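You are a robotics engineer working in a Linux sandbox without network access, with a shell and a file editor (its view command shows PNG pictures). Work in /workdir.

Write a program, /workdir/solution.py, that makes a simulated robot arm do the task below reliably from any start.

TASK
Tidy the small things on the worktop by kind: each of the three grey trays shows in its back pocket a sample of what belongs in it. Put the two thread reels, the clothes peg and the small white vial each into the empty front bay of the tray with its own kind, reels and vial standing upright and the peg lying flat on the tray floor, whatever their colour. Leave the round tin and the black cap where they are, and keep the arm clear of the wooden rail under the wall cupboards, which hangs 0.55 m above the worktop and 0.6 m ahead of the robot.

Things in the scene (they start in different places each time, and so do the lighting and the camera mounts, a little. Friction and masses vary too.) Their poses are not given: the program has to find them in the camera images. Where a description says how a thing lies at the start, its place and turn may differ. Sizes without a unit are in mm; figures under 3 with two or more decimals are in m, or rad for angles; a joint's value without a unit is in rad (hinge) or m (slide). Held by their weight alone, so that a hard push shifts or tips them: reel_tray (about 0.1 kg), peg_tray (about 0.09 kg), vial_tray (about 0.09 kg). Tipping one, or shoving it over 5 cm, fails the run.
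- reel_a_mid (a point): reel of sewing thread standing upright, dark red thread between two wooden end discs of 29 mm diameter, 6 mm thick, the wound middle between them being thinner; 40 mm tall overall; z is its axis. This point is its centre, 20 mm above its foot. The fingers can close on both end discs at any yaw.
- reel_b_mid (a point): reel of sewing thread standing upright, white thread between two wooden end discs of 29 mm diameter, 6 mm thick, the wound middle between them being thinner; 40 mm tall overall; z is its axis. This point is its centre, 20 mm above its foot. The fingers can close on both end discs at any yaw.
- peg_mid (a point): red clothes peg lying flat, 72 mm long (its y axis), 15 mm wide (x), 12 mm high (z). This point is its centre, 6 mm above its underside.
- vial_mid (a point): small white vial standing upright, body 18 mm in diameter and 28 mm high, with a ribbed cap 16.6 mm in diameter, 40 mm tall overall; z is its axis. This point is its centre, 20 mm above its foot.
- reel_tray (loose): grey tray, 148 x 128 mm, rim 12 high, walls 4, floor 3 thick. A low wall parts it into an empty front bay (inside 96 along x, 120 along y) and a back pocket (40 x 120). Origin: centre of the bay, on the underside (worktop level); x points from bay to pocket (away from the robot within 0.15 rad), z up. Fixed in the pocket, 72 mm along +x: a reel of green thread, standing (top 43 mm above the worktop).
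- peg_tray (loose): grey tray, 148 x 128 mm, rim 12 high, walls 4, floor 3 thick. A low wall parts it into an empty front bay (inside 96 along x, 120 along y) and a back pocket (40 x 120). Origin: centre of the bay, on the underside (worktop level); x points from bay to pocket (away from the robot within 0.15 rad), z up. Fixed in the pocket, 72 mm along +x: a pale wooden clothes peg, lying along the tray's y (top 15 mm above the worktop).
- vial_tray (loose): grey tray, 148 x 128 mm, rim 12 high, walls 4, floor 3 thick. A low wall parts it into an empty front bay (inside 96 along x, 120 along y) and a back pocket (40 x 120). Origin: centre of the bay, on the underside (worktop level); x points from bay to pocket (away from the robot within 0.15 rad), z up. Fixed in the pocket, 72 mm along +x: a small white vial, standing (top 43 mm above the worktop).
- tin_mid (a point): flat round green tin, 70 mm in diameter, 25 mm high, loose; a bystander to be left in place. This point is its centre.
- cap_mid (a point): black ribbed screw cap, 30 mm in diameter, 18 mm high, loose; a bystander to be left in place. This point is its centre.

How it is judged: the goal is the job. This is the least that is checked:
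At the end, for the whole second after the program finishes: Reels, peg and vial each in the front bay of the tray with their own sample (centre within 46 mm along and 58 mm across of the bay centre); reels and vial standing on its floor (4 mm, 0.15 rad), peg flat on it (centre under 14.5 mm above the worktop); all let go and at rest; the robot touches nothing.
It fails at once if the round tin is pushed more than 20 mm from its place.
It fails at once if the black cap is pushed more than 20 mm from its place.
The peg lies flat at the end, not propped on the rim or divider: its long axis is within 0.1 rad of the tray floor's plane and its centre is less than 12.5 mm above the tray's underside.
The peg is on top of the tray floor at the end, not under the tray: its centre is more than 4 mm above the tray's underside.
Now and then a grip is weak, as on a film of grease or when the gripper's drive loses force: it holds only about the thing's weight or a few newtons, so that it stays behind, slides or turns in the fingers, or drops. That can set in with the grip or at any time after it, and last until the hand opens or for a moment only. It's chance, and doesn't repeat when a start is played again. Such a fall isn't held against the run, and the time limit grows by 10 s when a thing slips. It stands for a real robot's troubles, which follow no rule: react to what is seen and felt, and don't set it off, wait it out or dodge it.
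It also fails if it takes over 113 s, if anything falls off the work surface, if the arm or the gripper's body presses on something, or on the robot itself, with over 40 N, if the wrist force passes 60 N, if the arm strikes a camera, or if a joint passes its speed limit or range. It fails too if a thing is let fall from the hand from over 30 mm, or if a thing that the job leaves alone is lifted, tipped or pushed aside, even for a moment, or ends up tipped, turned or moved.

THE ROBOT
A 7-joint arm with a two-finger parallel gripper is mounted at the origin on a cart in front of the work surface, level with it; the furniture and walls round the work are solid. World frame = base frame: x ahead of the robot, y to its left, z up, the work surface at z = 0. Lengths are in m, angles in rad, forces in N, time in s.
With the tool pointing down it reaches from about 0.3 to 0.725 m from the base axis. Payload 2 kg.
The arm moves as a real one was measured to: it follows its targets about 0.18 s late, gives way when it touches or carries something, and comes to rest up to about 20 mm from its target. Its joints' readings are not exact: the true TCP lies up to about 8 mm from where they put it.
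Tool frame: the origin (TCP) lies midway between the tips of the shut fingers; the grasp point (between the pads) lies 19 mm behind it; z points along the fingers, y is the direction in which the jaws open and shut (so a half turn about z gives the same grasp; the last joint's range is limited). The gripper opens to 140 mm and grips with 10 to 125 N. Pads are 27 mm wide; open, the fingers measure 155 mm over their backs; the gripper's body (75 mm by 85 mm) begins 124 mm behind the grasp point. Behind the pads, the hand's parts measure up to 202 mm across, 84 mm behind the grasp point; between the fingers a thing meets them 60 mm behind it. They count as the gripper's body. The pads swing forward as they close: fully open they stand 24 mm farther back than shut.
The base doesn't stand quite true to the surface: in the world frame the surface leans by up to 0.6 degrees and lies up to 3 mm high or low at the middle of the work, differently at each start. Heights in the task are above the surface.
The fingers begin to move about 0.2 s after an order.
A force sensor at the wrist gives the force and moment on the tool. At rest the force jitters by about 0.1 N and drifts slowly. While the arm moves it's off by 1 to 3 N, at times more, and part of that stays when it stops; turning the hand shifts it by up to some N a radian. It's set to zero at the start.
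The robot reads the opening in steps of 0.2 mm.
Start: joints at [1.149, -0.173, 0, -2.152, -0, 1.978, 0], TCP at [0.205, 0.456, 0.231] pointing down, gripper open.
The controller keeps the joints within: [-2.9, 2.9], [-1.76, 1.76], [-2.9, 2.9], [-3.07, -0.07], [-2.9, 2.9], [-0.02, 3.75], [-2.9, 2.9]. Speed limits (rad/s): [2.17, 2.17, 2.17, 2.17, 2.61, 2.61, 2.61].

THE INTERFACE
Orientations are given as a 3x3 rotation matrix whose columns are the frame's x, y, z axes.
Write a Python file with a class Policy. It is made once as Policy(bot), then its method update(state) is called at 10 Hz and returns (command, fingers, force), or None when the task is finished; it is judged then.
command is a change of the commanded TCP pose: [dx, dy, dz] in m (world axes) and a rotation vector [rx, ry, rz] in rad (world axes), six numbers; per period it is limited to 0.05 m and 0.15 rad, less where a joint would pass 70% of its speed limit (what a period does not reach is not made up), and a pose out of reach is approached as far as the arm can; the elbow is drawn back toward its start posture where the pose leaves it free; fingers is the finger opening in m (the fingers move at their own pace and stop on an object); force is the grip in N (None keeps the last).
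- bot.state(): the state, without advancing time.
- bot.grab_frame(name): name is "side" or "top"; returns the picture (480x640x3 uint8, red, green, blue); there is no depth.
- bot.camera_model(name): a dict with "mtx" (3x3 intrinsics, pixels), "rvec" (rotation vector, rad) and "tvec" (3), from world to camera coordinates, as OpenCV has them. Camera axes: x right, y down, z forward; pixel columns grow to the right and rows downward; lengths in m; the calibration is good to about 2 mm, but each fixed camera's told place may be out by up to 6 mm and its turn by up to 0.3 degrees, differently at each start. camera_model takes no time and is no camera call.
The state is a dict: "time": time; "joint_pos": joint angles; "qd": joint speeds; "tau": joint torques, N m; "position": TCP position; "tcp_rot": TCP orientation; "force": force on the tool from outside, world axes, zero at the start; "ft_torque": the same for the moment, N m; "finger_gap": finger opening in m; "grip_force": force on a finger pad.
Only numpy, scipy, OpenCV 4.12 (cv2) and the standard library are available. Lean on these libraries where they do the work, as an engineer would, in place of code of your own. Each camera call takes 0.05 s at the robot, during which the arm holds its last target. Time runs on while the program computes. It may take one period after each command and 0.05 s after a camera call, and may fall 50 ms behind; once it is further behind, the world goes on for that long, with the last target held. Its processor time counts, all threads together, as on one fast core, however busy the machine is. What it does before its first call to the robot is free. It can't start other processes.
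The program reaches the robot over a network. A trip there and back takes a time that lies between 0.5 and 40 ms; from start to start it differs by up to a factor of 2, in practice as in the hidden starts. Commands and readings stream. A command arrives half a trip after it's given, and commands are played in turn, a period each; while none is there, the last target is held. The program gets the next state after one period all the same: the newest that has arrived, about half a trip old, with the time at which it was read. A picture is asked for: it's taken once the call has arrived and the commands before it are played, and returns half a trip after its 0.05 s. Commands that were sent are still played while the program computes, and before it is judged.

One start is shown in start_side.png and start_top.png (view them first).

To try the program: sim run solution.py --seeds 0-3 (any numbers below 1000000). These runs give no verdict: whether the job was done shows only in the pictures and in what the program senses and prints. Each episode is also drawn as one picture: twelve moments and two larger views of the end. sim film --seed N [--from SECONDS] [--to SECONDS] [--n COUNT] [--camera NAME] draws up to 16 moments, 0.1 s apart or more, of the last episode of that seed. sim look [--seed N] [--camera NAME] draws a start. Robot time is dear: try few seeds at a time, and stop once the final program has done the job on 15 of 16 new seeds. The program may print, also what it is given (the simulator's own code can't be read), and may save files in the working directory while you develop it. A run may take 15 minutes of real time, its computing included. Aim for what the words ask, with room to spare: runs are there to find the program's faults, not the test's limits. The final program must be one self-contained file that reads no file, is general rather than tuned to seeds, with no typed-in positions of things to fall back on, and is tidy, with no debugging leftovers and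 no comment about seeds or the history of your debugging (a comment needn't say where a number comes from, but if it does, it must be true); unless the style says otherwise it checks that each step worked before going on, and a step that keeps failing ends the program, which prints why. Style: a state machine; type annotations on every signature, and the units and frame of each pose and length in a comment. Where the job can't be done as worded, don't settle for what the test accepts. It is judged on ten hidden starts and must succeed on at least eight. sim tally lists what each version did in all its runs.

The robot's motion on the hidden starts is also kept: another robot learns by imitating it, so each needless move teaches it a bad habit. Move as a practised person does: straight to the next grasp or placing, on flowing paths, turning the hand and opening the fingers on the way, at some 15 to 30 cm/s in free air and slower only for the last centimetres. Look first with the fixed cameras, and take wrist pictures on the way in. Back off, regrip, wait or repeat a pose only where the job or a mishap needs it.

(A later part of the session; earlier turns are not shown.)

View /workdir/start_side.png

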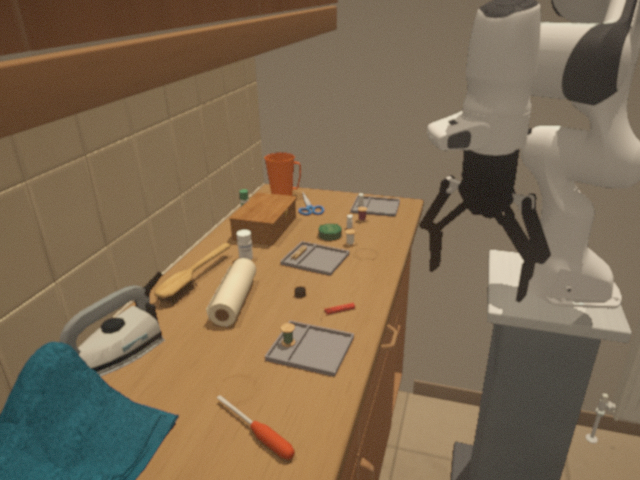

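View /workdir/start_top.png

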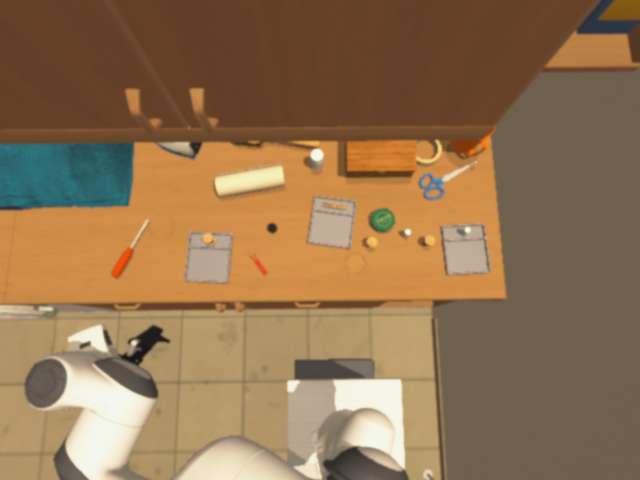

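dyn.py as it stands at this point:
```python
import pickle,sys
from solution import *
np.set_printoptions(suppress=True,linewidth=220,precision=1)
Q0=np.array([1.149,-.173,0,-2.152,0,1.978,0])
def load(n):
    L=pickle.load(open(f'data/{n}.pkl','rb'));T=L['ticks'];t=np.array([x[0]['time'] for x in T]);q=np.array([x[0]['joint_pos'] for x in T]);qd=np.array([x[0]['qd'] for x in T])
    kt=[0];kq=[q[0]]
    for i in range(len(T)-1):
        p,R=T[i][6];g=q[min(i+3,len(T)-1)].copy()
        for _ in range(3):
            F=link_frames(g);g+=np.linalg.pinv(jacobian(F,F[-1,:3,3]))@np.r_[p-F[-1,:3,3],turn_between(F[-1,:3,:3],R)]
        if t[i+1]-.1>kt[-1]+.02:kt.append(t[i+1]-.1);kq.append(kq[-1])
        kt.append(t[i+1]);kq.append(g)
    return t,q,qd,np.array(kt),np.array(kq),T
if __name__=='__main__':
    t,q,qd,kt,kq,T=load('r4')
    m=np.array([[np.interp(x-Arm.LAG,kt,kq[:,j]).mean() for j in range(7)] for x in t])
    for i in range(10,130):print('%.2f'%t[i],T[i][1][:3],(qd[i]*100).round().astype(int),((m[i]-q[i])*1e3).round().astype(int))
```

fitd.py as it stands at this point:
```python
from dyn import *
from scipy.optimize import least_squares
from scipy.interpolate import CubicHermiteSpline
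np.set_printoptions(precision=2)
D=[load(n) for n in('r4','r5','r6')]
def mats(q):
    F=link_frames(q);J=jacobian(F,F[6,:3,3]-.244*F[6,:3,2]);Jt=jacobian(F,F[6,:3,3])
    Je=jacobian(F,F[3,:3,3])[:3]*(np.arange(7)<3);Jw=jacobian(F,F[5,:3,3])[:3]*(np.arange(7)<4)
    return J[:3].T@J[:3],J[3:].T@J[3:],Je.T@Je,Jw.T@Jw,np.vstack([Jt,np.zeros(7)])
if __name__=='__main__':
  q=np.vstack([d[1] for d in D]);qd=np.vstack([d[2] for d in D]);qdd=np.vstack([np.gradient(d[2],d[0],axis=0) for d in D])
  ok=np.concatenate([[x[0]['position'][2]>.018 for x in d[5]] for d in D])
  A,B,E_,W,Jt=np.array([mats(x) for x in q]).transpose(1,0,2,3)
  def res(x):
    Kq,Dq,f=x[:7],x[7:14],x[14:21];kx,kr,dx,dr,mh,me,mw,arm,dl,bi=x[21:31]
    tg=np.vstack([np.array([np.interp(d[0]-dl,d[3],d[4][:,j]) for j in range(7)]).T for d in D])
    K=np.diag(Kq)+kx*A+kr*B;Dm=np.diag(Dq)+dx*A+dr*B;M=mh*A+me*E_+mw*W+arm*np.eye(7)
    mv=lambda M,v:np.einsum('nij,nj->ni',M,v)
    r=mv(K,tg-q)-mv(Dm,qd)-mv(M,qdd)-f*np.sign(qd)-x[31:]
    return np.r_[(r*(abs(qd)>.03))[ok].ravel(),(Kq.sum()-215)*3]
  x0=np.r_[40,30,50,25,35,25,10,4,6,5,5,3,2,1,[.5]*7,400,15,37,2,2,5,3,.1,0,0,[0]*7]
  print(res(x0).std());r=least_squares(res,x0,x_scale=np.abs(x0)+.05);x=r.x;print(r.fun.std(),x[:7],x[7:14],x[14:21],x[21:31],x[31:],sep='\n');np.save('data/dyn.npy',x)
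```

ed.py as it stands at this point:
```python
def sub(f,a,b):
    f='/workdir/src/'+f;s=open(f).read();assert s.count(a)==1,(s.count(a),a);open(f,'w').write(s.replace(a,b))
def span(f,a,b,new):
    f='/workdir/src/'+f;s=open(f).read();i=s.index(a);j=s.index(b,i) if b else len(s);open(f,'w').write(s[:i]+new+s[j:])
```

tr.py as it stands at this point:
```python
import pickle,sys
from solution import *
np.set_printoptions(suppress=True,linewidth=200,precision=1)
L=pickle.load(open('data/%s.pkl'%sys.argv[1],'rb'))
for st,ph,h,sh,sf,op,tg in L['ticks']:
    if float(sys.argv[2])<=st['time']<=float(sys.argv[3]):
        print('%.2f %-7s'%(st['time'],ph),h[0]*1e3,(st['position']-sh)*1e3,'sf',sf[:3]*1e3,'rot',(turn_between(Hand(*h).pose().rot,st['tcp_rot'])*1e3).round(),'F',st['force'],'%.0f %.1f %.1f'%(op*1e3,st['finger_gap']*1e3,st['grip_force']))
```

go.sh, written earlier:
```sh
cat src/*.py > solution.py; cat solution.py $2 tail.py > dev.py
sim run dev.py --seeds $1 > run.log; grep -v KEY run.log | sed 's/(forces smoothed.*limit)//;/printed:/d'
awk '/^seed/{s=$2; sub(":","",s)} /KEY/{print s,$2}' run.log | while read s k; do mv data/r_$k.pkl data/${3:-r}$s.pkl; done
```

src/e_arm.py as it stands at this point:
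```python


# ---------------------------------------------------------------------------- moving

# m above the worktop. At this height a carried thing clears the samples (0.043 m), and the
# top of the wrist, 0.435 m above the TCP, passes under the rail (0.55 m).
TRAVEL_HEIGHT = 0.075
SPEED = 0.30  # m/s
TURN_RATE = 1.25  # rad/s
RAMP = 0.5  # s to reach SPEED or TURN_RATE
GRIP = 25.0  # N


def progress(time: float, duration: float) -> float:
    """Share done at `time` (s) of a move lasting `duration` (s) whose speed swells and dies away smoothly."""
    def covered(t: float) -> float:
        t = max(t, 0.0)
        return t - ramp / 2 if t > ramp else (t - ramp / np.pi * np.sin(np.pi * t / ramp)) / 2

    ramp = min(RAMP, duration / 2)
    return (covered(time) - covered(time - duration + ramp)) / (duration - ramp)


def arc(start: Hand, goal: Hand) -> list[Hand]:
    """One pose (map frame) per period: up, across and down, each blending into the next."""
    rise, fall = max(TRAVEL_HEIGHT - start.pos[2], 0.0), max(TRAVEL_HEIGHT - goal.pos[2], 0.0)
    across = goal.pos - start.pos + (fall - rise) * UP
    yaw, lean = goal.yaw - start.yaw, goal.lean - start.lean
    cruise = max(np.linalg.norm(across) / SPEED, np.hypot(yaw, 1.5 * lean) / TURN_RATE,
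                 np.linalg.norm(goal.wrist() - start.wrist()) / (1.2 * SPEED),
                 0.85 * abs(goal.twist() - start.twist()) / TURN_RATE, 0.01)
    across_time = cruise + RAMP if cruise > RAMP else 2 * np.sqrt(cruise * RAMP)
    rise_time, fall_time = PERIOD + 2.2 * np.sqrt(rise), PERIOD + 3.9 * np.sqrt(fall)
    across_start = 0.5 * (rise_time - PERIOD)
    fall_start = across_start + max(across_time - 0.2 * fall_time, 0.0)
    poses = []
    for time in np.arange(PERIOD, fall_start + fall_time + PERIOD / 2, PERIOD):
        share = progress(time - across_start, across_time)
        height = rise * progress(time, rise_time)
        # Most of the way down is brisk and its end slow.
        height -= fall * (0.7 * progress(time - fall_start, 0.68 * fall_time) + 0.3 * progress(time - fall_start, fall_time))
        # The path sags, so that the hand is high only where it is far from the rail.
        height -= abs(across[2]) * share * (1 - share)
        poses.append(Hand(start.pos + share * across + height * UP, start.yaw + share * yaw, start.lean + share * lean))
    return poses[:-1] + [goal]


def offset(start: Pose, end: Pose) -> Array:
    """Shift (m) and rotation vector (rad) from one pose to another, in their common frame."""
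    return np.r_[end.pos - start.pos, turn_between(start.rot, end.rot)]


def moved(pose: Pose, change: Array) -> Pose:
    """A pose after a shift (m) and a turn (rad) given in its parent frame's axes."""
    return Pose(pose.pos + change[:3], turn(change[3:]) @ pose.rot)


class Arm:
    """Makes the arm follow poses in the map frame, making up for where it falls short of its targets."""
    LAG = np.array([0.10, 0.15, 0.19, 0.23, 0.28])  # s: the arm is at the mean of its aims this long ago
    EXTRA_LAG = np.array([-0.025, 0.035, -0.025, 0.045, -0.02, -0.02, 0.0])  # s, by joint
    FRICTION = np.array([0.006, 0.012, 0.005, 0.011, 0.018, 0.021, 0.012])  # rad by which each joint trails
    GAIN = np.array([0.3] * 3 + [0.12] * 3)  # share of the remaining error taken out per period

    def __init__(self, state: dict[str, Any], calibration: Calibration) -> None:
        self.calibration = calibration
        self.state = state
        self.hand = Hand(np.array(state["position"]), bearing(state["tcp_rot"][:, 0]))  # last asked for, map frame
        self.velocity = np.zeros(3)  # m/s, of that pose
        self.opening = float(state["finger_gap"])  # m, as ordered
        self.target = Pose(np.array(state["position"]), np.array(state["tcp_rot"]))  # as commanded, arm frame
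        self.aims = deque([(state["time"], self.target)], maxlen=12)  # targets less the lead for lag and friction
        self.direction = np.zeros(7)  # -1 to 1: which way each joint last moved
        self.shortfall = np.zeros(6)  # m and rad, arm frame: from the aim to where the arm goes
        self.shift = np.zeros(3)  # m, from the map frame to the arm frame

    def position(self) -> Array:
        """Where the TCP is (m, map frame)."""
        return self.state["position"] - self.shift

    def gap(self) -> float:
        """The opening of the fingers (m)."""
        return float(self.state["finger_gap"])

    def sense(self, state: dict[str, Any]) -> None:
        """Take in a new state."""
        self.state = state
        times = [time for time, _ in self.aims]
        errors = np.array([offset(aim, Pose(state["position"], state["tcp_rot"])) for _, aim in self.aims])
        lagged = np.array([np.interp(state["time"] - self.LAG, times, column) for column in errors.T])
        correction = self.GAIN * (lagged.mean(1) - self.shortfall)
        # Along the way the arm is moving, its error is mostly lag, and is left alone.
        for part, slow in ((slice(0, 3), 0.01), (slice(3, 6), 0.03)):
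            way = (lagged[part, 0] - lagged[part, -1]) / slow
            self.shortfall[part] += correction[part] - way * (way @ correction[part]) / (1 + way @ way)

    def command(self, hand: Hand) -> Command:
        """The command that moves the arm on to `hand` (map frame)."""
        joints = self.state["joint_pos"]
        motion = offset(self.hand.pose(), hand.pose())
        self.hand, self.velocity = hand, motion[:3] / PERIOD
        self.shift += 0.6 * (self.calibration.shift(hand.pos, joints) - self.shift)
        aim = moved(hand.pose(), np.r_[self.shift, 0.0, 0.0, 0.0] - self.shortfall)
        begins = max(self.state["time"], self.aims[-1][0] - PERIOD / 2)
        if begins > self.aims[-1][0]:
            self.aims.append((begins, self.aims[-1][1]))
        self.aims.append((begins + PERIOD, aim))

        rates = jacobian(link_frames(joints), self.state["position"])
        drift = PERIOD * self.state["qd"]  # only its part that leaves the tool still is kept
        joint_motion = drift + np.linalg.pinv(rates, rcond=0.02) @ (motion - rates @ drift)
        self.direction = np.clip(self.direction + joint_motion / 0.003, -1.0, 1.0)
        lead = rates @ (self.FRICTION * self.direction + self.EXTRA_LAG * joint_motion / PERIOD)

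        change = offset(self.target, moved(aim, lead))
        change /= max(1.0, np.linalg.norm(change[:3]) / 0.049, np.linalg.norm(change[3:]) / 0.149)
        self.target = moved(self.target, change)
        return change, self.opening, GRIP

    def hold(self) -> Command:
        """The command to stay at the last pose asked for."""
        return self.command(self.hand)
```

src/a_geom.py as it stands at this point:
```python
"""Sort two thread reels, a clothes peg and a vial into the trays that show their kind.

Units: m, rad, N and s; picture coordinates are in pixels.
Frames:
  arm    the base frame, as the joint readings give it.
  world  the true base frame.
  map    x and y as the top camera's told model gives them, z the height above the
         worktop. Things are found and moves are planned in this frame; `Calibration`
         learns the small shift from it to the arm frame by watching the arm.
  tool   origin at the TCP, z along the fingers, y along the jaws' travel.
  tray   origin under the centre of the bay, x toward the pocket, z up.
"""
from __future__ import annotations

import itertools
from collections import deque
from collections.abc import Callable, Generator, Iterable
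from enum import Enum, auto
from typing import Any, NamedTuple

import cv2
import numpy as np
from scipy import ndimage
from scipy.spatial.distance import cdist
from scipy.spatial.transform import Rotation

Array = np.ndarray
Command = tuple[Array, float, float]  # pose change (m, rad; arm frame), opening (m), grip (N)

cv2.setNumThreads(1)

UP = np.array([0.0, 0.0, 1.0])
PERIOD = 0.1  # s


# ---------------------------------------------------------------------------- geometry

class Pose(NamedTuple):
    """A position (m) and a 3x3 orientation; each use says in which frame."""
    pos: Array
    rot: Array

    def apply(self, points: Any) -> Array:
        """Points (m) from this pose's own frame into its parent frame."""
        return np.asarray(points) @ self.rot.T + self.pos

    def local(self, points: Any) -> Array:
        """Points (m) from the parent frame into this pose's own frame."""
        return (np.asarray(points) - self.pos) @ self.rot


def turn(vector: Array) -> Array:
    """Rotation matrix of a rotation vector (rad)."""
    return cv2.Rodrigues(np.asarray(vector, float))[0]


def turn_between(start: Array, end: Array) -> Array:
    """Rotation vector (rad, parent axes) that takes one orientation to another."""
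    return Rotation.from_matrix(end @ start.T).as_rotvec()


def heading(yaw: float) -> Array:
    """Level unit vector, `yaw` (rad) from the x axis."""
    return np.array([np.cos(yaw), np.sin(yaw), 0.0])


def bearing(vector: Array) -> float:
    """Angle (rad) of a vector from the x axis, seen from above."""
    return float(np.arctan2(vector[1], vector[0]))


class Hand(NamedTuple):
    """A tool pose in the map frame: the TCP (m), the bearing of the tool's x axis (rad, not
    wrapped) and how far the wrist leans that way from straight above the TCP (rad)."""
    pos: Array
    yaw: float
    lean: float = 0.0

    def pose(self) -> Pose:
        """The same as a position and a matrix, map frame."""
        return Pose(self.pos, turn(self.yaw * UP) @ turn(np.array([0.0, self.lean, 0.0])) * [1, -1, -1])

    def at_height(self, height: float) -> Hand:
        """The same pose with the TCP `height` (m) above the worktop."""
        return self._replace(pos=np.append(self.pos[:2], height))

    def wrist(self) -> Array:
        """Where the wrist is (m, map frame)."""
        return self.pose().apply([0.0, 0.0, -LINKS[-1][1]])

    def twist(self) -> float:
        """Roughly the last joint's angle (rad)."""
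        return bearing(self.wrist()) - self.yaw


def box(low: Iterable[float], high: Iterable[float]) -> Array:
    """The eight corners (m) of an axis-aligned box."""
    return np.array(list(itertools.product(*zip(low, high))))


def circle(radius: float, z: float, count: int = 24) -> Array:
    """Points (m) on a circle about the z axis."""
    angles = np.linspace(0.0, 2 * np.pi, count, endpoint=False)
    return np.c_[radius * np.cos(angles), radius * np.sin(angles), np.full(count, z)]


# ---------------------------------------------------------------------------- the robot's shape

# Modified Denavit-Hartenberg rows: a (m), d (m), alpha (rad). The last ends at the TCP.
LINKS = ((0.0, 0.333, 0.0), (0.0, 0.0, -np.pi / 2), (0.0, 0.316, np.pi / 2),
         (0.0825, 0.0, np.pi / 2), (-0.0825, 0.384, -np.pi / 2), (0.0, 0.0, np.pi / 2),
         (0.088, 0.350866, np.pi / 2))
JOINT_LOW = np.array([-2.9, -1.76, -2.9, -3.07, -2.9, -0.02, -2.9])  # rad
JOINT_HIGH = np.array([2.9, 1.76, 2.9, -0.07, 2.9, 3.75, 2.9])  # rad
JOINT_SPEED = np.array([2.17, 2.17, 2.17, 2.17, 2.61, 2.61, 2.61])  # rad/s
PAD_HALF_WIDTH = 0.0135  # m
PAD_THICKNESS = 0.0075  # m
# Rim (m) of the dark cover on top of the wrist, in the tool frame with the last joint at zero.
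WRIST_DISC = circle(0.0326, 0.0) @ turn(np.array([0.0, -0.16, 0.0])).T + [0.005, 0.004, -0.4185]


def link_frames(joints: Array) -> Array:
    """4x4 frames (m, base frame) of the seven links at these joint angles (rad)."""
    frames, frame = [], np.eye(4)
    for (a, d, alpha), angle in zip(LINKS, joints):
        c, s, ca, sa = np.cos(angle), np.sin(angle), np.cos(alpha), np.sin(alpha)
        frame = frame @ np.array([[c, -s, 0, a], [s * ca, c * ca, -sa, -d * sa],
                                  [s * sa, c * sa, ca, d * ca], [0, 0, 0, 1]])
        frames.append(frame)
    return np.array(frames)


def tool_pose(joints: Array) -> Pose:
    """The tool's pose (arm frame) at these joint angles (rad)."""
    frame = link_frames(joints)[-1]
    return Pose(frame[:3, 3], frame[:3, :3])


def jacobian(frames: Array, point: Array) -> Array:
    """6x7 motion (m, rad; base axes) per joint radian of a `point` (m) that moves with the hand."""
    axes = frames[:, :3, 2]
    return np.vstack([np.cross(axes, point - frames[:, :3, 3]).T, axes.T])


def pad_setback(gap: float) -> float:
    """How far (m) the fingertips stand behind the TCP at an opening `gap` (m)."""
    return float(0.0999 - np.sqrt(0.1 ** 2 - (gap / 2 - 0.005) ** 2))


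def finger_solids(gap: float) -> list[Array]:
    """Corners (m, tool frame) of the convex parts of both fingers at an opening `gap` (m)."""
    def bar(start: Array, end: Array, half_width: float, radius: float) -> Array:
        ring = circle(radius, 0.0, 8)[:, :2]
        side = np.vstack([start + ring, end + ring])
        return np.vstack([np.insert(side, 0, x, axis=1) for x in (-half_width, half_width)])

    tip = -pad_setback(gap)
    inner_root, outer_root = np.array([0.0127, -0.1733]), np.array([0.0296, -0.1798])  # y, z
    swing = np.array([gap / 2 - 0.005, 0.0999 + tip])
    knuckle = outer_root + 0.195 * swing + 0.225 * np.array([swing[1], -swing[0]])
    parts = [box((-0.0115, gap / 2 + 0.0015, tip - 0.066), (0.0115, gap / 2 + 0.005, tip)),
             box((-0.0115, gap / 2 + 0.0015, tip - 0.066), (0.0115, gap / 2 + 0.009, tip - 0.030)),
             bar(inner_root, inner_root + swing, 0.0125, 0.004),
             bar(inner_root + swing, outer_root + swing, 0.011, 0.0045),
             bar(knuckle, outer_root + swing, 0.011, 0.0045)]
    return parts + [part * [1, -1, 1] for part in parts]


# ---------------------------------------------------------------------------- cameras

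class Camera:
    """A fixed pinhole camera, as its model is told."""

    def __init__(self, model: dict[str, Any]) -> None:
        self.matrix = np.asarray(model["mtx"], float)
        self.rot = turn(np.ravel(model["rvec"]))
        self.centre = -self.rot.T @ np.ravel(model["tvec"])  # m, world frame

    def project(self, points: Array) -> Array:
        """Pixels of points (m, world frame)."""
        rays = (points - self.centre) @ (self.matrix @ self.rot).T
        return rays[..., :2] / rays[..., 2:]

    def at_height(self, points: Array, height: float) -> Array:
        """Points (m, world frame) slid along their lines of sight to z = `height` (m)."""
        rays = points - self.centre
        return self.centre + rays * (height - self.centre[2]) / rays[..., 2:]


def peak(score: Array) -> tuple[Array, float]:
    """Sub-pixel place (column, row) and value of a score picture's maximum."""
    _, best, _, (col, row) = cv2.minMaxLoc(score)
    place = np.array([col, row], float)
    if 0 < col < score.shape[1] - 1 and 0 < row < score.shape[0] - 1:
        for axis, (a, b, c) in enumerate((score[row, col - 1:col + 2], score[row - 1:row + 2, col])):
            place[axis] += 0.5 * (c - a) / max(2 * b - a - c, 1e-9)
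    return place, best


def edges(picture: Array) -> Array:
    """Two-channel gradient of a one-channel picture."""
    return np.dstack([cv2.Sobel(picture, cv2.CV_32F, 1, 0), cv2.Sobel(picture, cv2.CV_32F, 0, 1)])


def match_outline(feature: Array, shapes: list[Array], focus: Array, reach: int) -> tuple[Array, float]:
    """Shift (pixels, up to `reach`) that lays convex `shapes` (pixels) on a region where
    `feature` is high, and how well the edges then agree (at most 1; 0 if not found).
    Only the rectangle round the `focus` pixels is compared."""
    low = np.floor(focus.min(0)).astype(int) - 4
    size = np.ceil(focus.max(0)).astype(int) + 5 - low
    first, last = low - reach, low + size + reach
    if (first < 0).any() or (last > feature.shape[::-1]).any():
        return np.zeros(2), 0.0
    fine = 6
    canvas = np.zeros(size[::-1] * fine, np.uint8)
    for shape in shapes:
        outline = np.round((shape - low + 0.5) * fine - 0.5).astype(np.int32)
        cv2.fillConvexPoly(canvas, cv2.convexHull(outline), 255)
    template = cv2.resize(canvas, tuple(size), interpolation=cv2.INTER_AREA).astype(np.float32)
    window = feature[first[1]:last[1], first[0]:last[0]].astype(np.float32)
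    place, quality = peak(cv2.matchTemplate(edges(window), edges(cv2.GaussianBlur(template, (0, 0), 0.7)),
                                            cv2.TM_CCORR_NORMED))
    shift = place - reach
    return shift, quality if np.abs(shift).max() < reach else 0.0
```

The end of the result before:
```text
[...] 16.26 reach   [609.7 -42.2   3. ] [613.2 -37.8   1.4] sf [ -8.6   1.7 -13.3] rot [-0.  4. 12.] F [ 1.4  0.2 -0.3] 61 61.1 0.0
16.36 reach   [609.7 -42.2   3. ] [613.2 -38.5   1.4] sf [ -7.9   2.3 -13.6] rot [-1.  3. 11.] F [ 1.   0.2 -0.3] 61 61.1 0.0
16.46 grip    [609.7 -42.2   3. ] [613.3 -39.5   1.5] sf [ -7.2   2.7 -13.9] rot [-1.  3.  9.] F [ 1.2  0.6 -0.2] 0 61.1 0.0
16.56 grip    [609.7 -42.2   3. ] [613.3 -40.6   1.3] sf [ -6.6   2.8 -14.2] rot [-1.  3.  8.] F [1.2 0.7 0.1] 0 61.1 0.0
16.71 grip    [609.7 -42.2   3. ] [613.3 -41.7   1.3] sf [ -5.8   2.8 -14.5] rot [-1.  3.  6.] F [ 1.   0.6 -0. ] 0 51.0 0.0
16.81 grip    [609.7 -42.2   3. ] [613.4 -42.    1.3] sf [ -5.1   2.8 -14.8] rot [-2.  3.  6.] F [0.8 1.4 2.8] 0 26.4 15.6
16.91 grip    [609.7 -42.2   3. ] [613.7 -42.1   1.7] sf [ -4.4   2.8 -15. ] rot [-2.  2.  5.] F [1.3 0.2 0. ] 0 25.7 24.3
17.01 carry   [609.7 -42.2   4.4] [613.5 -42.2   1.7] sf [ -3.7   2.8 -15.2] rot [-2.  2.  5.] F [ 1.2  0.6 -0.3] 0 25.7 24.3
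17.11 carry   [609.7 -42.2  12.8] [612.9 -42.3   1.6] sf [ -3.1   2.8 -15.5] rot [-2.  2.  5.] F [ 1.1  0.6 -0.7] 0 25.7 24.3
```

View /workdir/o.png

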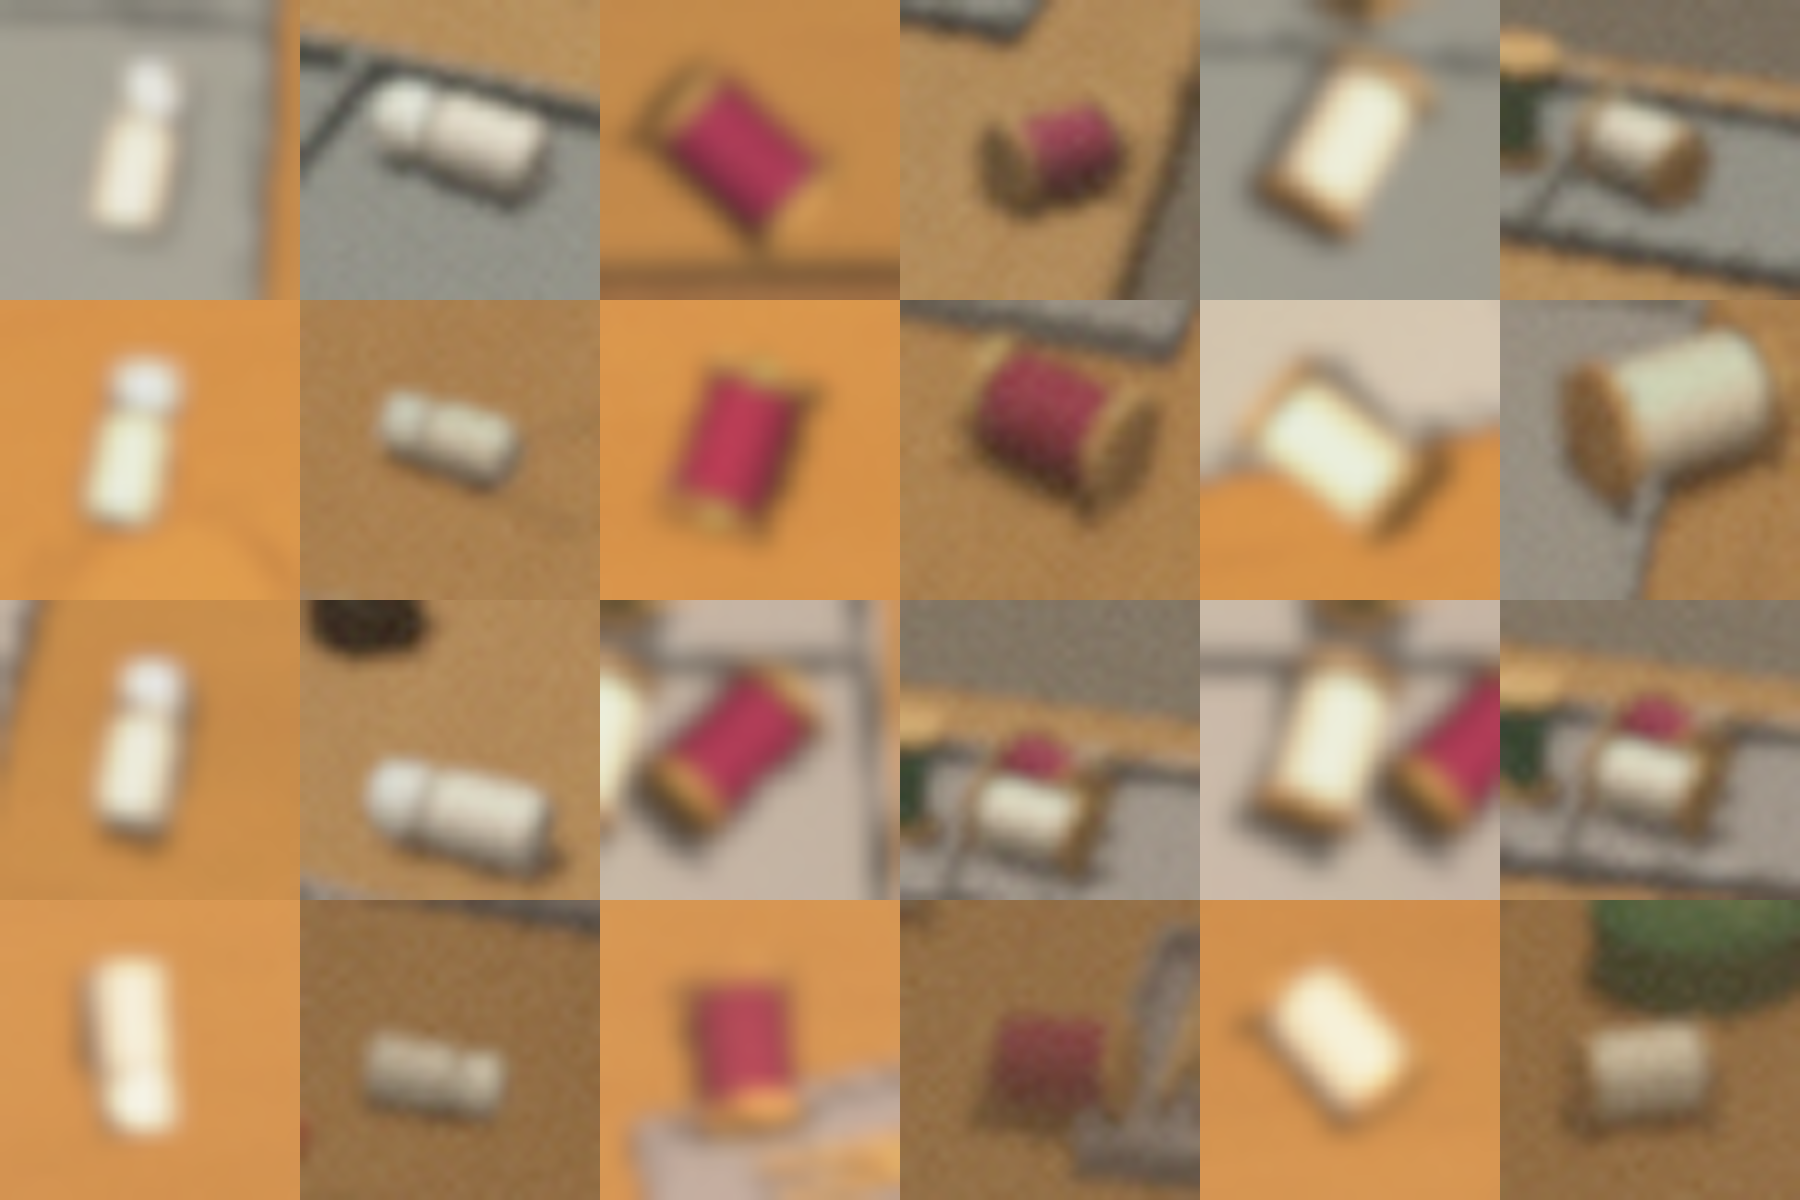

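```bash
cd /workdir; cat > fitd.py <<'E'
from dyn import *
from scipy.optimize import least_squares
np.set_printoptions(precision=2)
D=[load(n) for n in('r4','r5','r6','d7','d8','d9','d10')]
def mats(q,back):
    F=link_frames(q);J=jacobian(F,F[6,:3,3]-back*F[6,:3,2]);Jh=jacobian(F,F[6,:3,3]-.22*F[6,:3,2])[:3]
    Je=jacobian(F,F[3,:3,3])[:3]*(np.arange(7)<3);Jw=jacobian(F,F[5,:3,3])[:3]*(np.arange(7)<4)
    return J[:3].T@J[:3],J[3:].T@J[3:],Je.T@Je,Jw.T@Jw,Jh.T@Jh
q=np.vstack([d[1] for d in D]);qd=np.vstack([d[2] for d in D]);qdd=np.vstack([np.gradient(d[2],d[0],axis=0) for d in D])
ok=np.concatenate([[x[0]['position'][2]>.018 for x in d[5]] for d in D]);seed=np.concatenate([[i]*len(d[0]) for i,d in enumerate(D)])
w=ok[:,None]*np.where(abs(qd)>.03,1,.15)
for back in(.244,0):
  A,B,E_,W,H=np.array([mats(x,back) for x in q]).transpose(1,0,2,3)
  def res(x):
    Kq,Dq,f=x[:7],x[7:14],x[14:21];kx,kr,dx,dr,mh,me,mw,arm,dl,bi=x[21:31]
    tg=np.vstack([np.array([np.interp(d[0]-x[38+i],d[3],d[4][:,j]) for j in range(7)]).T for i,d in enumerate(D)])
    K=np.diag(Kq)+kx*A+kr*B;Dm=np.diag(Dq)+dx*A+dr*B;M=mh*H+me*E_+mw*W+arm*np.eye(7)
    mv=lambda M,v:np.einsum('nij,nj->ni',M,v)
    r=tg-q-np.linalg.solve(K,(mv(Dm,qd)+mv(M,qdd)+f*np.tanh(qd/.01)+x[31:38])[...,None])[...,0]
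    return np.r_[(r*w).ravel()*1e3,(Kq[0]-40)*3]
  x0=np.r_[40,30,50,25,35,25,10,4,6,5,5,3,2,1,[.5]*7,400,15,37,2,2,5,3,.1,0,0,[0]*7,[.08]*7]
  r=least_squares(res,x0,x_scale=np.abs(x0)+.05,max_nfev=40);x=r.x;print(back,res(x0).std(),r.fun[:-1].reshape(-1,7).std(0),x[:7],x[7:14],x[14:21],x[21:31],x[31:38],x[38:]*1e3,sep='\n')
E
python3 fitd.py
```

```text
0.244
6.1079402131656595
[2.98 2.21 2.53 2.83 2.99 3.03 3.49]
[40.   21.89 58.72 10.55 12.15 11.89  1.97]
[5.49 4.05 7.31 2.24 1.22 0.97 0.22]
[0.22 0.54 0.11 0.33 0.26 0.31 0.07]
[141.61   4.22  10.49   0.52   0.52   3.7    1.66   0.02   5.12  -0.34]
[ 0.01 -0.41 -0.02  0.11 -0.02  0.01 -0.  ]
[76.32 75.67 76.78 76.54 77.81 77.58 75.04]
0
6.540137594715636
[2.96 2.61 2.6  3.39 3.   3.13 3.57]
[40.   22.57 47.29  8.55 40.92 14.01  4.23]
[4.91 3.74 5.25 1.72 4.35 1.25 0.46]
[0.19 0.41 0.12 0.22 0.82 0.35 0.12]
[55.56  6.21  2.48  0.77  0.76  2.93  0.5   0.03  2.62 -4.68]
[ 0.01 -0.28  0.01  0.06 -0.06  0.   -0.01]
[80.19 78.96 79.47 78.1  80.7  80.08 77.36]
```

```bash
cd /workdir; python3 - <<'E'
from ed import *
span('e_arm.py','class Arm:','    def position(','''def joint_lead(frames: Array, speed: Array, acceleration: Array, direction: Array) -> Array:
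    """By how much (rad) the joints' targets must lead for the arm, with its links at `frames`
    (m, base frame), to move at `speed` (rad/s) and `acceleration` (rad/s^2) against friction.

    The model, springs and dampers at the joints and the flange, was fitted to recorded moves.
    Only the ratios of its figures matter.
    """
    flange = jacobian(frames, frames[6, :3, 3] - 0.244 * frames[6, :3, 2])
    elbow = jacobian(frames, frames[3, :3, 3])[:3] * (np.arange(7) < 3)
    wrist = jacobian(frames, frames[5, :3, 3])[:3] * (np.arange(7) < 4)
    shifts, turns = flange[:3].T @ flange[:3], flange[3:].T @ flange[3:]
    stiffness = np.diag([40.0, 21.9, 58.7, 10.6, 12.2, 11.9, 2.0]) + 142 * shifts + 4.2 * turns
    damping = np.diag([5.5, 4.05, 7.3, 2.24, 1.22, 0.97, 0.22]) + 10.5 * shifts + 0.52 * turns
    inertia = 0.02 * np.eye(7) + 0.5 * shifts + 3.7 * elbow.T @ elbow + 1.7 * wrist.T @ wrist
    friction = np.array([0.20, 0.49, 0.10, 0.30, 0.23, 0.28, 0.06]) * direction
    imbalance = np.array([0.0, -0.41, 0.0, 0.11, 0.0, 0.0, 0.0])
    return np.linalg.solve(stiffness, damping @ speed + inertia @ acceleration + friction + imbalance)


class Arm:
    """Makes the arm follow poses in the map frame, making up for where it falls short of its targets."""
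    LAG = 0.18  # s by which the arm follows its aims
    GAIN = np.array([0.25] * 3 + [0.12] * 3)  # share of the remaining error taken out per period

    def __init__(self, state: dict[str, Any], calibration: Calibration) -> None:
        self.calibration = calibration
        self.state = state
        self.hand = Hand(np.array(state["position"]), bearing(state["tcp_rot"][:, 0]))  # last asked for, map frame
        self.motion = np.zeros(6)  # m and rad by which that pose last moved, map frame
        self.opening = float(state["finger_gap"])  # m, as ordered
        self.target = Pose(np.array(state["position"]), np.array(state["tcp_rot"]))  # as commanded, arm frame
        self.aims = deque([(state["time"], self.target)], maxlen=8)  # targets without their lead, arm frame
        self.direction = np.zeros(7)  # -1 to 1: which way each joint last moved
        self.shortfall = np.zeros(6)  # m and rad, arm frame: from the aim to where the arm goes
        self.shift = np.zeros(3)  # m, from the map frame to the arm frame

''')
span('e_arm.py','        lagged = np.array','        # Along','''        moments = state["time"] - self.LAG + np.array([PERIOD, 0.0, -PERIOD])
        lagged = np.array([np.interp(moments, times, column) for column in errors.T])
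        correction = self.GAIN * (lagged[:, 1] - self.shortfall)
''')
span('e_arm.py','        self.hand, self.velocity =','        change /= max','''        self.shift += 0.5 * (self.calibration.shift(hand.pos, joints) - self.shift)
        aim = moved(hand.pose(), np.r_[self.shift, 0.0, 0.0, 0.0] - self.shortfall)
        begins = max(self.state["time"], self.aims[-1][0] - PERIOD / 2)
        self.aims.append((begins + PERIOD, aim))

        # The target is the previous pose, plus the lead needed to pass through it toward this one.
        frames = link_frames(joints)
        rates = jacobian(frames, self.state["position"])
        inverse = np.linalg.pinv(rates, rcond=0.02)
        elbow_drift = self.state["qd"] - inverse @ rates @ self.state["qd"]
        speed = inverse @ (motion + self.motion) / (2 * PERIOD)
        self.direction = np.clip(self.direction + (speed + elbow_drift) * PERIOD / 0.003, -1.0, 1.0)
        lead = joint_lead(frames, speed + elbow_drift, inverse @ (motion - self.motion) / PERIOD ** 2, self.direction)
        self.hand, self.motion = hand, motion

        change = offset(self.target, moved(aim, rates @ lead - motion))
''')
sub('a_geom.py','''JOINT_LOW = np.array([-2.9, -1.76, -2.9, -3.07, -2.9, -0.02, -2.9])  # rad
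JOINT_HIGH = np.array([2.9, 1.76, 2.9, -0.07, 2.9, 3.75, 2.9])  # rad
JOINT_SPEED = np.array([2.17, 2.17, 2.17, 2.17, 2.61, 2.61, 2.61])  # rad/s
''','')
E
bash go.sh 9-10; python3 tr.py r9 2.2 7.5
```

```text
seed 9: ran (29.36 s, 0.14 s of it while the program computed)
  peaks : {'wrist_N': 5.92, 'joint_speed': 0.42}
    4.3 grip reel err [-0.2 -0.2 -1.4] shift [-5.1 -4.5  1.9] yaw 1.0 lean 0.0 open 61 gap 26.2 gf 24 F [-1.1 -0.2  3.3] CARRY
    7.1   set err [0.  0.6 0. ] gap 26.2 F [-1.1  0.5  3.5] RELEASE
    10.4 grip reel err [ 0.  -0.1 -0.7] shift [-5.9 -3.8  2.3] yaw 1.3 lean 0.0 open 61 gap 25.7 gf 24 F [-0.2  0.3  1.3] CARRY
    13.7   set err [ 0.4 -0.6 -1.2] gap 26.4 F [ 0.4 -0.1  4.8] RELEASE
    16.9 grip peg err [ 0.3  0.7 -0.5] shift [-6.2 -3.6  2.7] yaw 1.0 lean 0.0 open 47 gap 13.3 gf 26 F [-0.5 -0.7  1.3] CARRY
    19.7   set err [ 0.3 -0.1 -1.4] gap 13.3 F [-0.8  0.1  2.7] RELEASE
    23.1 grip vial err [ 1.2  0.3 -1.5] shift [-4.5 -2.6  2.5] yaw 1.0 lean 0.0 open 50 gap 16.6 gf 26 F [-0.7 -0.8  1.6] CARRY
    25.8   set err [ 0.5  0.2 -1.6] gap 16.6 F [-0.8 -0.9  2.8] RELEASE
    28.0 review [('reel', '', [-0.0, -25.0]), ('reel', '', [0.0, 25.0]), ('vial', '', [-8.0, -0.0]), ('peg', '', [0.0, 0.0])] DONE
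    Done: every thing was seen resting in its bay.
seed 10: ran (31.95 s, 0.13 s of it while the program computed)
  peaks : {'wrist_N': 5.31, 'joint_speed': 0.58}
    3.8 grip reel err [ 0.1  0.2 -2. ] shift [ 3.5 -3.6  7. ] yaw 1.0 lean 0.0 open 51 gap 25.7 gf 24 F [-0.5 -0.   2.9] CARRY
    8.0   set err [ 0.5  0.7 -2.2] gap 25.7 F [-0.9 -0.1  4.1] RELEASE
    11.6 grip peg err [ 0.4 -0.2 -0.2] shift [ 2.2 -2.8  5.2] yaw -0.0 lean -0.0 open 47 gap 13.2 gf 26 F [0.4 0.8 1.2] CARRY
    14.4   set err [-0.3  0.9 -0.3] gap 13.2 F [0.1 0.8 5.2] RELEASE
    18.5 grip reel err [-0.7 -1.8 -1.4] shift [ 2.4 -3.4  5.6] yaw -0.8 lean -0.0 open 61 gap 25.7 gf 24 F [0.9 0.  0.5] CARRY
    21.7   set err [ 0.7  1.2 -0.8] gap 25.7 F [0.9 1.8 5.6] RELEASE
    24.8 grip vial err [ 0.9  0.9 -1. ] shift [ 1.9 -3.7  5.6] yaw -1.3 lean -0.0 open 50 gap 16.5 gf 26 F [1.8 0.2 0.7] CARRY
    28.5   set err [ 0.4 -0.4 -0.4] gap 16.5 F [1.7 0.6 2.9] RELEASE
    30.5 review [('reel', '', [-0.0, -25.0]), ('reel', '', [0.0, 25.0]), ('vial', '', [0.0, 0.0]), ('peg', '', [0.0, 0.0])] DONE
    Done: every thing was seen resting in its bay.
seed 9 drawn, picture: /workdir/pics/film_51_9.png
seed 10 drawn, picture: /workdir/pics/film_51_10.png
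2 run
2.24 reach   [436.2   4.1  77.5] [394.3  80.6  84.4] sf [-1.2 -2.2  2.3] rot [11. -3. 14.] F [-0.   1.5  1.4] 61 61.1 0.0
2.34 reach   [449.1 -21.   76. ] [410.1  54.2  81.4] sf [-1.1 -2.1  2.2] rot [ 1. -5. 17.] F [ 0.4 -0.3 -0.4] 61 61.1 0.0
2.44 reach   [459.8 -41.8  75.2] [425.1  27.2  79.5] sf [-0.9 -1.9  2.4] rot [-8. -4. 18.] F [ 1.2  0.7 -0.3] 61 61.1 0.0
2.54 reach   [466.7 -55.3  75. ] [438.2   3.   77.9] sf [-0.7 -1.8  2.5] rot [-5. -0. 14.] F [ 0.4 -0.5  0.3] 61 61.1 0.0
2.64 reach   [469.7 -61.2  73.6] [450.6 -18.7  76.9] sf [-0.4 -1.6  2.7] rot [-1.  2.  8.] F [ 1.7 -0.9  0.2] 61 61.1 0.0
2.79 reach   [470.2 -62.2  67.4] [464.2 -45.7  75.5] sf [-0.4 -1.5  2.6] rot [-2.  2.  0.] F [ 1.4 -1.5  0.8] 61 61.1 0.0
2.89 reach   [470.2 -62.2  55.3] [469.3 -54.9  74.6] sf [-0.5 -1.3  2.4] rot [-5.  4. -2.] F [0.7 0.4 0.8] 61 61.1 0.0
3.04 reach   [470.2 -62.2  39.8] [471.1 -60.9  68.7] sf [-0.7 -1.3  2.2] rot [-8.  6. -1.] F [-0.1 -1.2  0.1] 61 61.1 0.0
3.14 reach   [470.2 -62.2  25.1] [471.8 -61.4  61.9] sf [-0.6 -1.2  2.2] rot [-9.  8.  1.] F [ 0.  -0.2  0.8] 61 61.1 0.0
3.24 reach   [470.2 -62.2  14.7] [471.8 -60.4  50.2] sf [-0.4 -0.8  2.1] rot [-7.  6.  3.] F [ 1.  -0.1 -0.5] 61 61.1 0.0
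3.34 reach   [470.2 -62.2   9. ] [471.3 -59.7  36. ] sf [-0.3 -0.3  2.1] rot [-4.  5.  4.] F [ 0.2 -0.8  0.9] 61 61.1 0.0
3.44 reach   [470.2 -62.2   6. ] [470.8 -59.8  22.9] sf [-0.3  0.   2.1] rot [-2.  3.  3.] F [-0.9  0.  -1.4] 61 61.1 0.0
3.54 reach   [470.2 -62.2   4.1] [470.1 -60.8  13.4] sf [-0.4  0.2  2. ] rot [-2.  3.  2.] F [-0.5 -1.2 -0.9] 61 61.1 0.0
3.64 reach   [470.2 -62.2   3.2] [469.5 -62.    7.5] sf [-0.6  0.1  1.9] rot [-3.  3.  2.] F [-0.2 -0.  -0.8] 61 61.1 0.0
3.74 reach   [470.2 -62.2   3. ] [469.2 -62.9   4.2] sf [-0.8 -0.   1.6] rot [-4.  3.  2.] F [-0.6 -0.8 -0.7] 61 61.1 0.0
3.84 grip    [470.2 -62.2   3. ] [469.1 -63.2   2.4] sf [-1.  -0.2  1.3] rot [-4.  3.  2.] F [-0.1 -0.6 -0.6] 0 61.1 0.0
3.94 grip    [470.2 -62.2   3. ] [469.3 -63.    1.9] sf [-1.1 -0.4  1.1] rot [-3.  3.  2.] F [ 0.1 -0.5 -0.6] 0 61.1 0.0
4.10 grip    [470.2 -62.2   3. ] [469.6 -62.6   1.7] sf [-1.3 -0.4  0.8] rot [-2.  2.  1.] F [ 0.2 -0.3 -0.6] 0 49.0 0.0
4.20 grip    [470.2 -62.2   3. ] [469.8 -62.4   1.6] sf [-1.4 -0.4  0.5] rot [-1.  2.  1.] F [-0.6 -0.5  3.4] 0 26.2 24.2
4.30 carry   [470.2 -62.2   4.4] [470.1 -62.4   1.7] sf [-1.4 -0.5  0.3] rot [-1.  1.  1.] F [-1.1 -0.2  3.3] 0 26.2 24.0
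4.40 carry   [470.2 -62.2  12.8] [470.1 -62.4   1.7] sf [-1.4 -0.5  0.1] rot [0. 1. 1.] F [-0.9 -0.   1.9] 0 26.2 24.0
4.50 carry   [470.2 -62.2  29.7] [470.3 -62.2   2. ] sf [-1.4 -0.5 -0.1] rot [1. 0. 1.] F [-0.6 -0.2 -1.1] 0 26.2 23.9
4.60 carry   [470.4 -63.3  50.2] [471.2 -61.3   5.3] sf [-1.1 -0.3 -0.1] rot [ 2. -3. -1.] F [ 0.1 -0.2 -2. ] 0 26.2 23.9
4.70 carry   [471.5 -69.9  66.5] [470.6 -59.4  15.9] sf [-1.1  0.4 -0.1] rot [  7.  -3. -10.] F [ 0.1 -0.9 -2.1] 0 26.2 23.9
4.80 carry   [473.9 -85.2  74. ] [471.  -58.4  33.8] sf [-0.9  1.2 -0.1] rot [ 10.  -3. -28.] F [ 0.  -0.3 -1.3] 0 26.2 23.9
4.90 carry   [ 477.7 -108.9   75. ] [472.1 -61.3  53.2] sf [-0.6  1.6  0. ] rot [  9.  -3. -53.] F [0.7 1.8 0.9] 0 26.2 23.9
5.00 carry   [ 482.2 -137.7   75. ] [473.5 -70.9  67.1] sf [-0.3  1.6 -0. ] rot [  5.  -3. -81.] F [-0.3  0.8  0.5] 0 26.2 23.9
5.10 carry   [ 486.9 -167.4   75. ] [476.2 -87.2  73.2] sf [ 0.   1.7 -0.2] rot [  2.  -2. -97.] F [0.3 1.4 0.6] 0 26.2 23.9
5.20 carry   [ 491.6 -197.    75. ] [ 479.5 -112.    75. ] sf [ 0.2  1.7 -0.1] rot [  -3.   -1. -103.] F [-0.6  0.8  0.5] 0 26.2 23.9
5.30 carry   [ 496.4 -226.6   75. ] [ 483.3 -141.4   75.8] sf [0.2 1.7 0.1] rot [  -6.    0. -107.] F [ 1.5 -0.2 -2.4] 0 26.2 23.9
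5.40 carry   [ 501.1 -256.2   75. ] [ 487.1 -172.3   76.4] sf [-0.   1.7  0.4] rot [  -6.    1. -110.] F [ 1.2 -0.7 -0.2] 0 26.2 23.9
5.50 carry   [ 505.5 -284.3   75. ] [ 491.3 -202.8   76.7] sf [-0.3  1.7  0.7] rot [  -5.    2. -110.] F [-2.5  0.9 -0.2] 0 26.2 23.9
5.60 carry   [ 509.  -306.4   75. ] [ 495.8 -232.5   76.6] sf [-0.6  1.6  1. ] rot [  -5.    2. -100.] F [ 0.4 -0.8  0. ] 0 26.2 23.9
5.70 carry   [ 511.1 -319.6   74.9] [ 500.6 -261.8   76.4] sf [-0.8  1.6  1.2] rot [ -5.   3. -80.] F [-0.1 -2.8 -1. ] 0 26.2 23.9
5.80 carry   [ 511.9 -324.6   72.9] [ 504.4 -289.1   75.9] sf [-1.2  1.5  1.4] rot [ -5.   4. -54.] F [ 0.3 -1.5 -1.2] 0 26.2 23.9
5.90 carry   [ 512.  -325.1   65.6] [ 507.1 -310.3   75.2] sf [-1.7  1.4  1.4] rot [ -5.   5. -30.] F [ 0.5 -0.9 -0.5] 0 26.2 23.9
6.00 carry   [ 512.  -325.1   52.8] [ 509.  -322.5   73.5] sf [-2.1  1.2  1.2] rot [ -4.   4. -15.] F [ 0.2 -1.1  0.3] 0 26.2 23.9
6.10 carry   [ 512.  -325.1   37.7] [ 509.9 -326.7   69.1] sf [-2.5  0.9  1. ] rot [-2.  5. -7.] F [ 0.4 -0.6  0.3] 0 26.2 23.9
6.20 carry   [ 512.  -325.1   24.6] [ 510.9 -326.6   60.2] sf [-2.6  0.6  0.9] rot [-0.  6. -3.] F [-0.   0.6 -1.1] 0 26.2 23.9
6.30 carry   [ 512.  -325.1   16.3] [ 512.2 -325.5   47.5] sf [-2.5  0.7  0.9] rot [ 1.  6. -0.] F [ 0.   0.1 -0.2] 0 26.2 23.9
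6.40 carry   [ 512.  -325.1   12.2] [ 513.1 -324.6   33.8] sf [-2.2  0.8  0.8] rot [1. 5. 1.] F [-0.5  0.3 -1.4] 0 26.2 23.9
6.50 carry   [ 512.  -325.1    9.8] [ 513.3 -324.2   22.4] sf [-2.   1.   0.8] rot [1. 4. 2.] F [ 1.6  1.4 -0.7] 0 26.2 23.9
6.60 carry   [ 512.  -325.1    8.5] [ 512.8 -324.4   14.8] sf [-1.9  1.1  0.7] rot [1. 3. 1.] F [-0.3  0.5 -1.5] 0 26.2 23.9
6.70 carry   [ 512.  -325.1    8. ] [ 512.1 -324.9   10.5] sf [-1.9  1.1  0.5] rot [ 1.  3. -0.] F [ 0.4 -0.  -1.1] 0 26.2 23.9
6.80 carry   [ 512.  -325.1    8. ] [ 511.5 -325.3    8.1] sf [-2.   1.1  0.3] rot [ 1.  3. -2.] F [-0.3  0.1 -1. ] 0 26.2 23.9
6.90 carry   [ 512.  -325.1    6. ] [ 511.6 -325.     6.9] sf [-2.1  1.1 -0. ] rot [ 2.  2. -2.] F [-0.   0.1 -0.6] 0 26.2 23.9
7.00 carry   [ 512.  -325.1    4. ] [ 511.9 -324.7    6.5] sf [-2.1  1.2 -0.3] rot [ 3.  1. -1.] F [-0.6 -0.1 -0.4] 0 26.2 23.9
7.10 release [ 512.  -325.1    6. ] [ 512.  -324.5    6. ] sf [-2.1  1.3 -0.5] rot [3. 1. 1.] F [-1.1  0.5  3.5] 45 26.2 24.3
7.20 release [ 512.  -325.1    6. ] [ 512.1 -324.5    6. ] sf [-2.1  1.4 -0.3] rot [4. 1. 2.] F [-1.3  0.7  4.9] 45 26.2 24.4
7.30 release [ 512.  -325.1    6. ] [ 512.2 -324.7    6.1] sf [-2.   1.4  0.1] rot [4. 0. 2.] F [-0.9  0.6  2.8] 45 26.2 24.2
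7.40 reach   [ 512.  -325.1    7.4] [ 512.3 -325.     5.7] sf [-1.9  1.4 -0.1] rot [ 3. -0.  2.] F [-0.1 -0.2 -0.3] 45 44.6 0.0
7.50 reach   [ 512.  -325.1   15.8] [ 512.3 -325.1    5.5] sf [-1.9  1.4 -0.3] rot [ 2. -0.  2.] F [-0.2 -0.2 -0.6] 45 45.1 0.0
```

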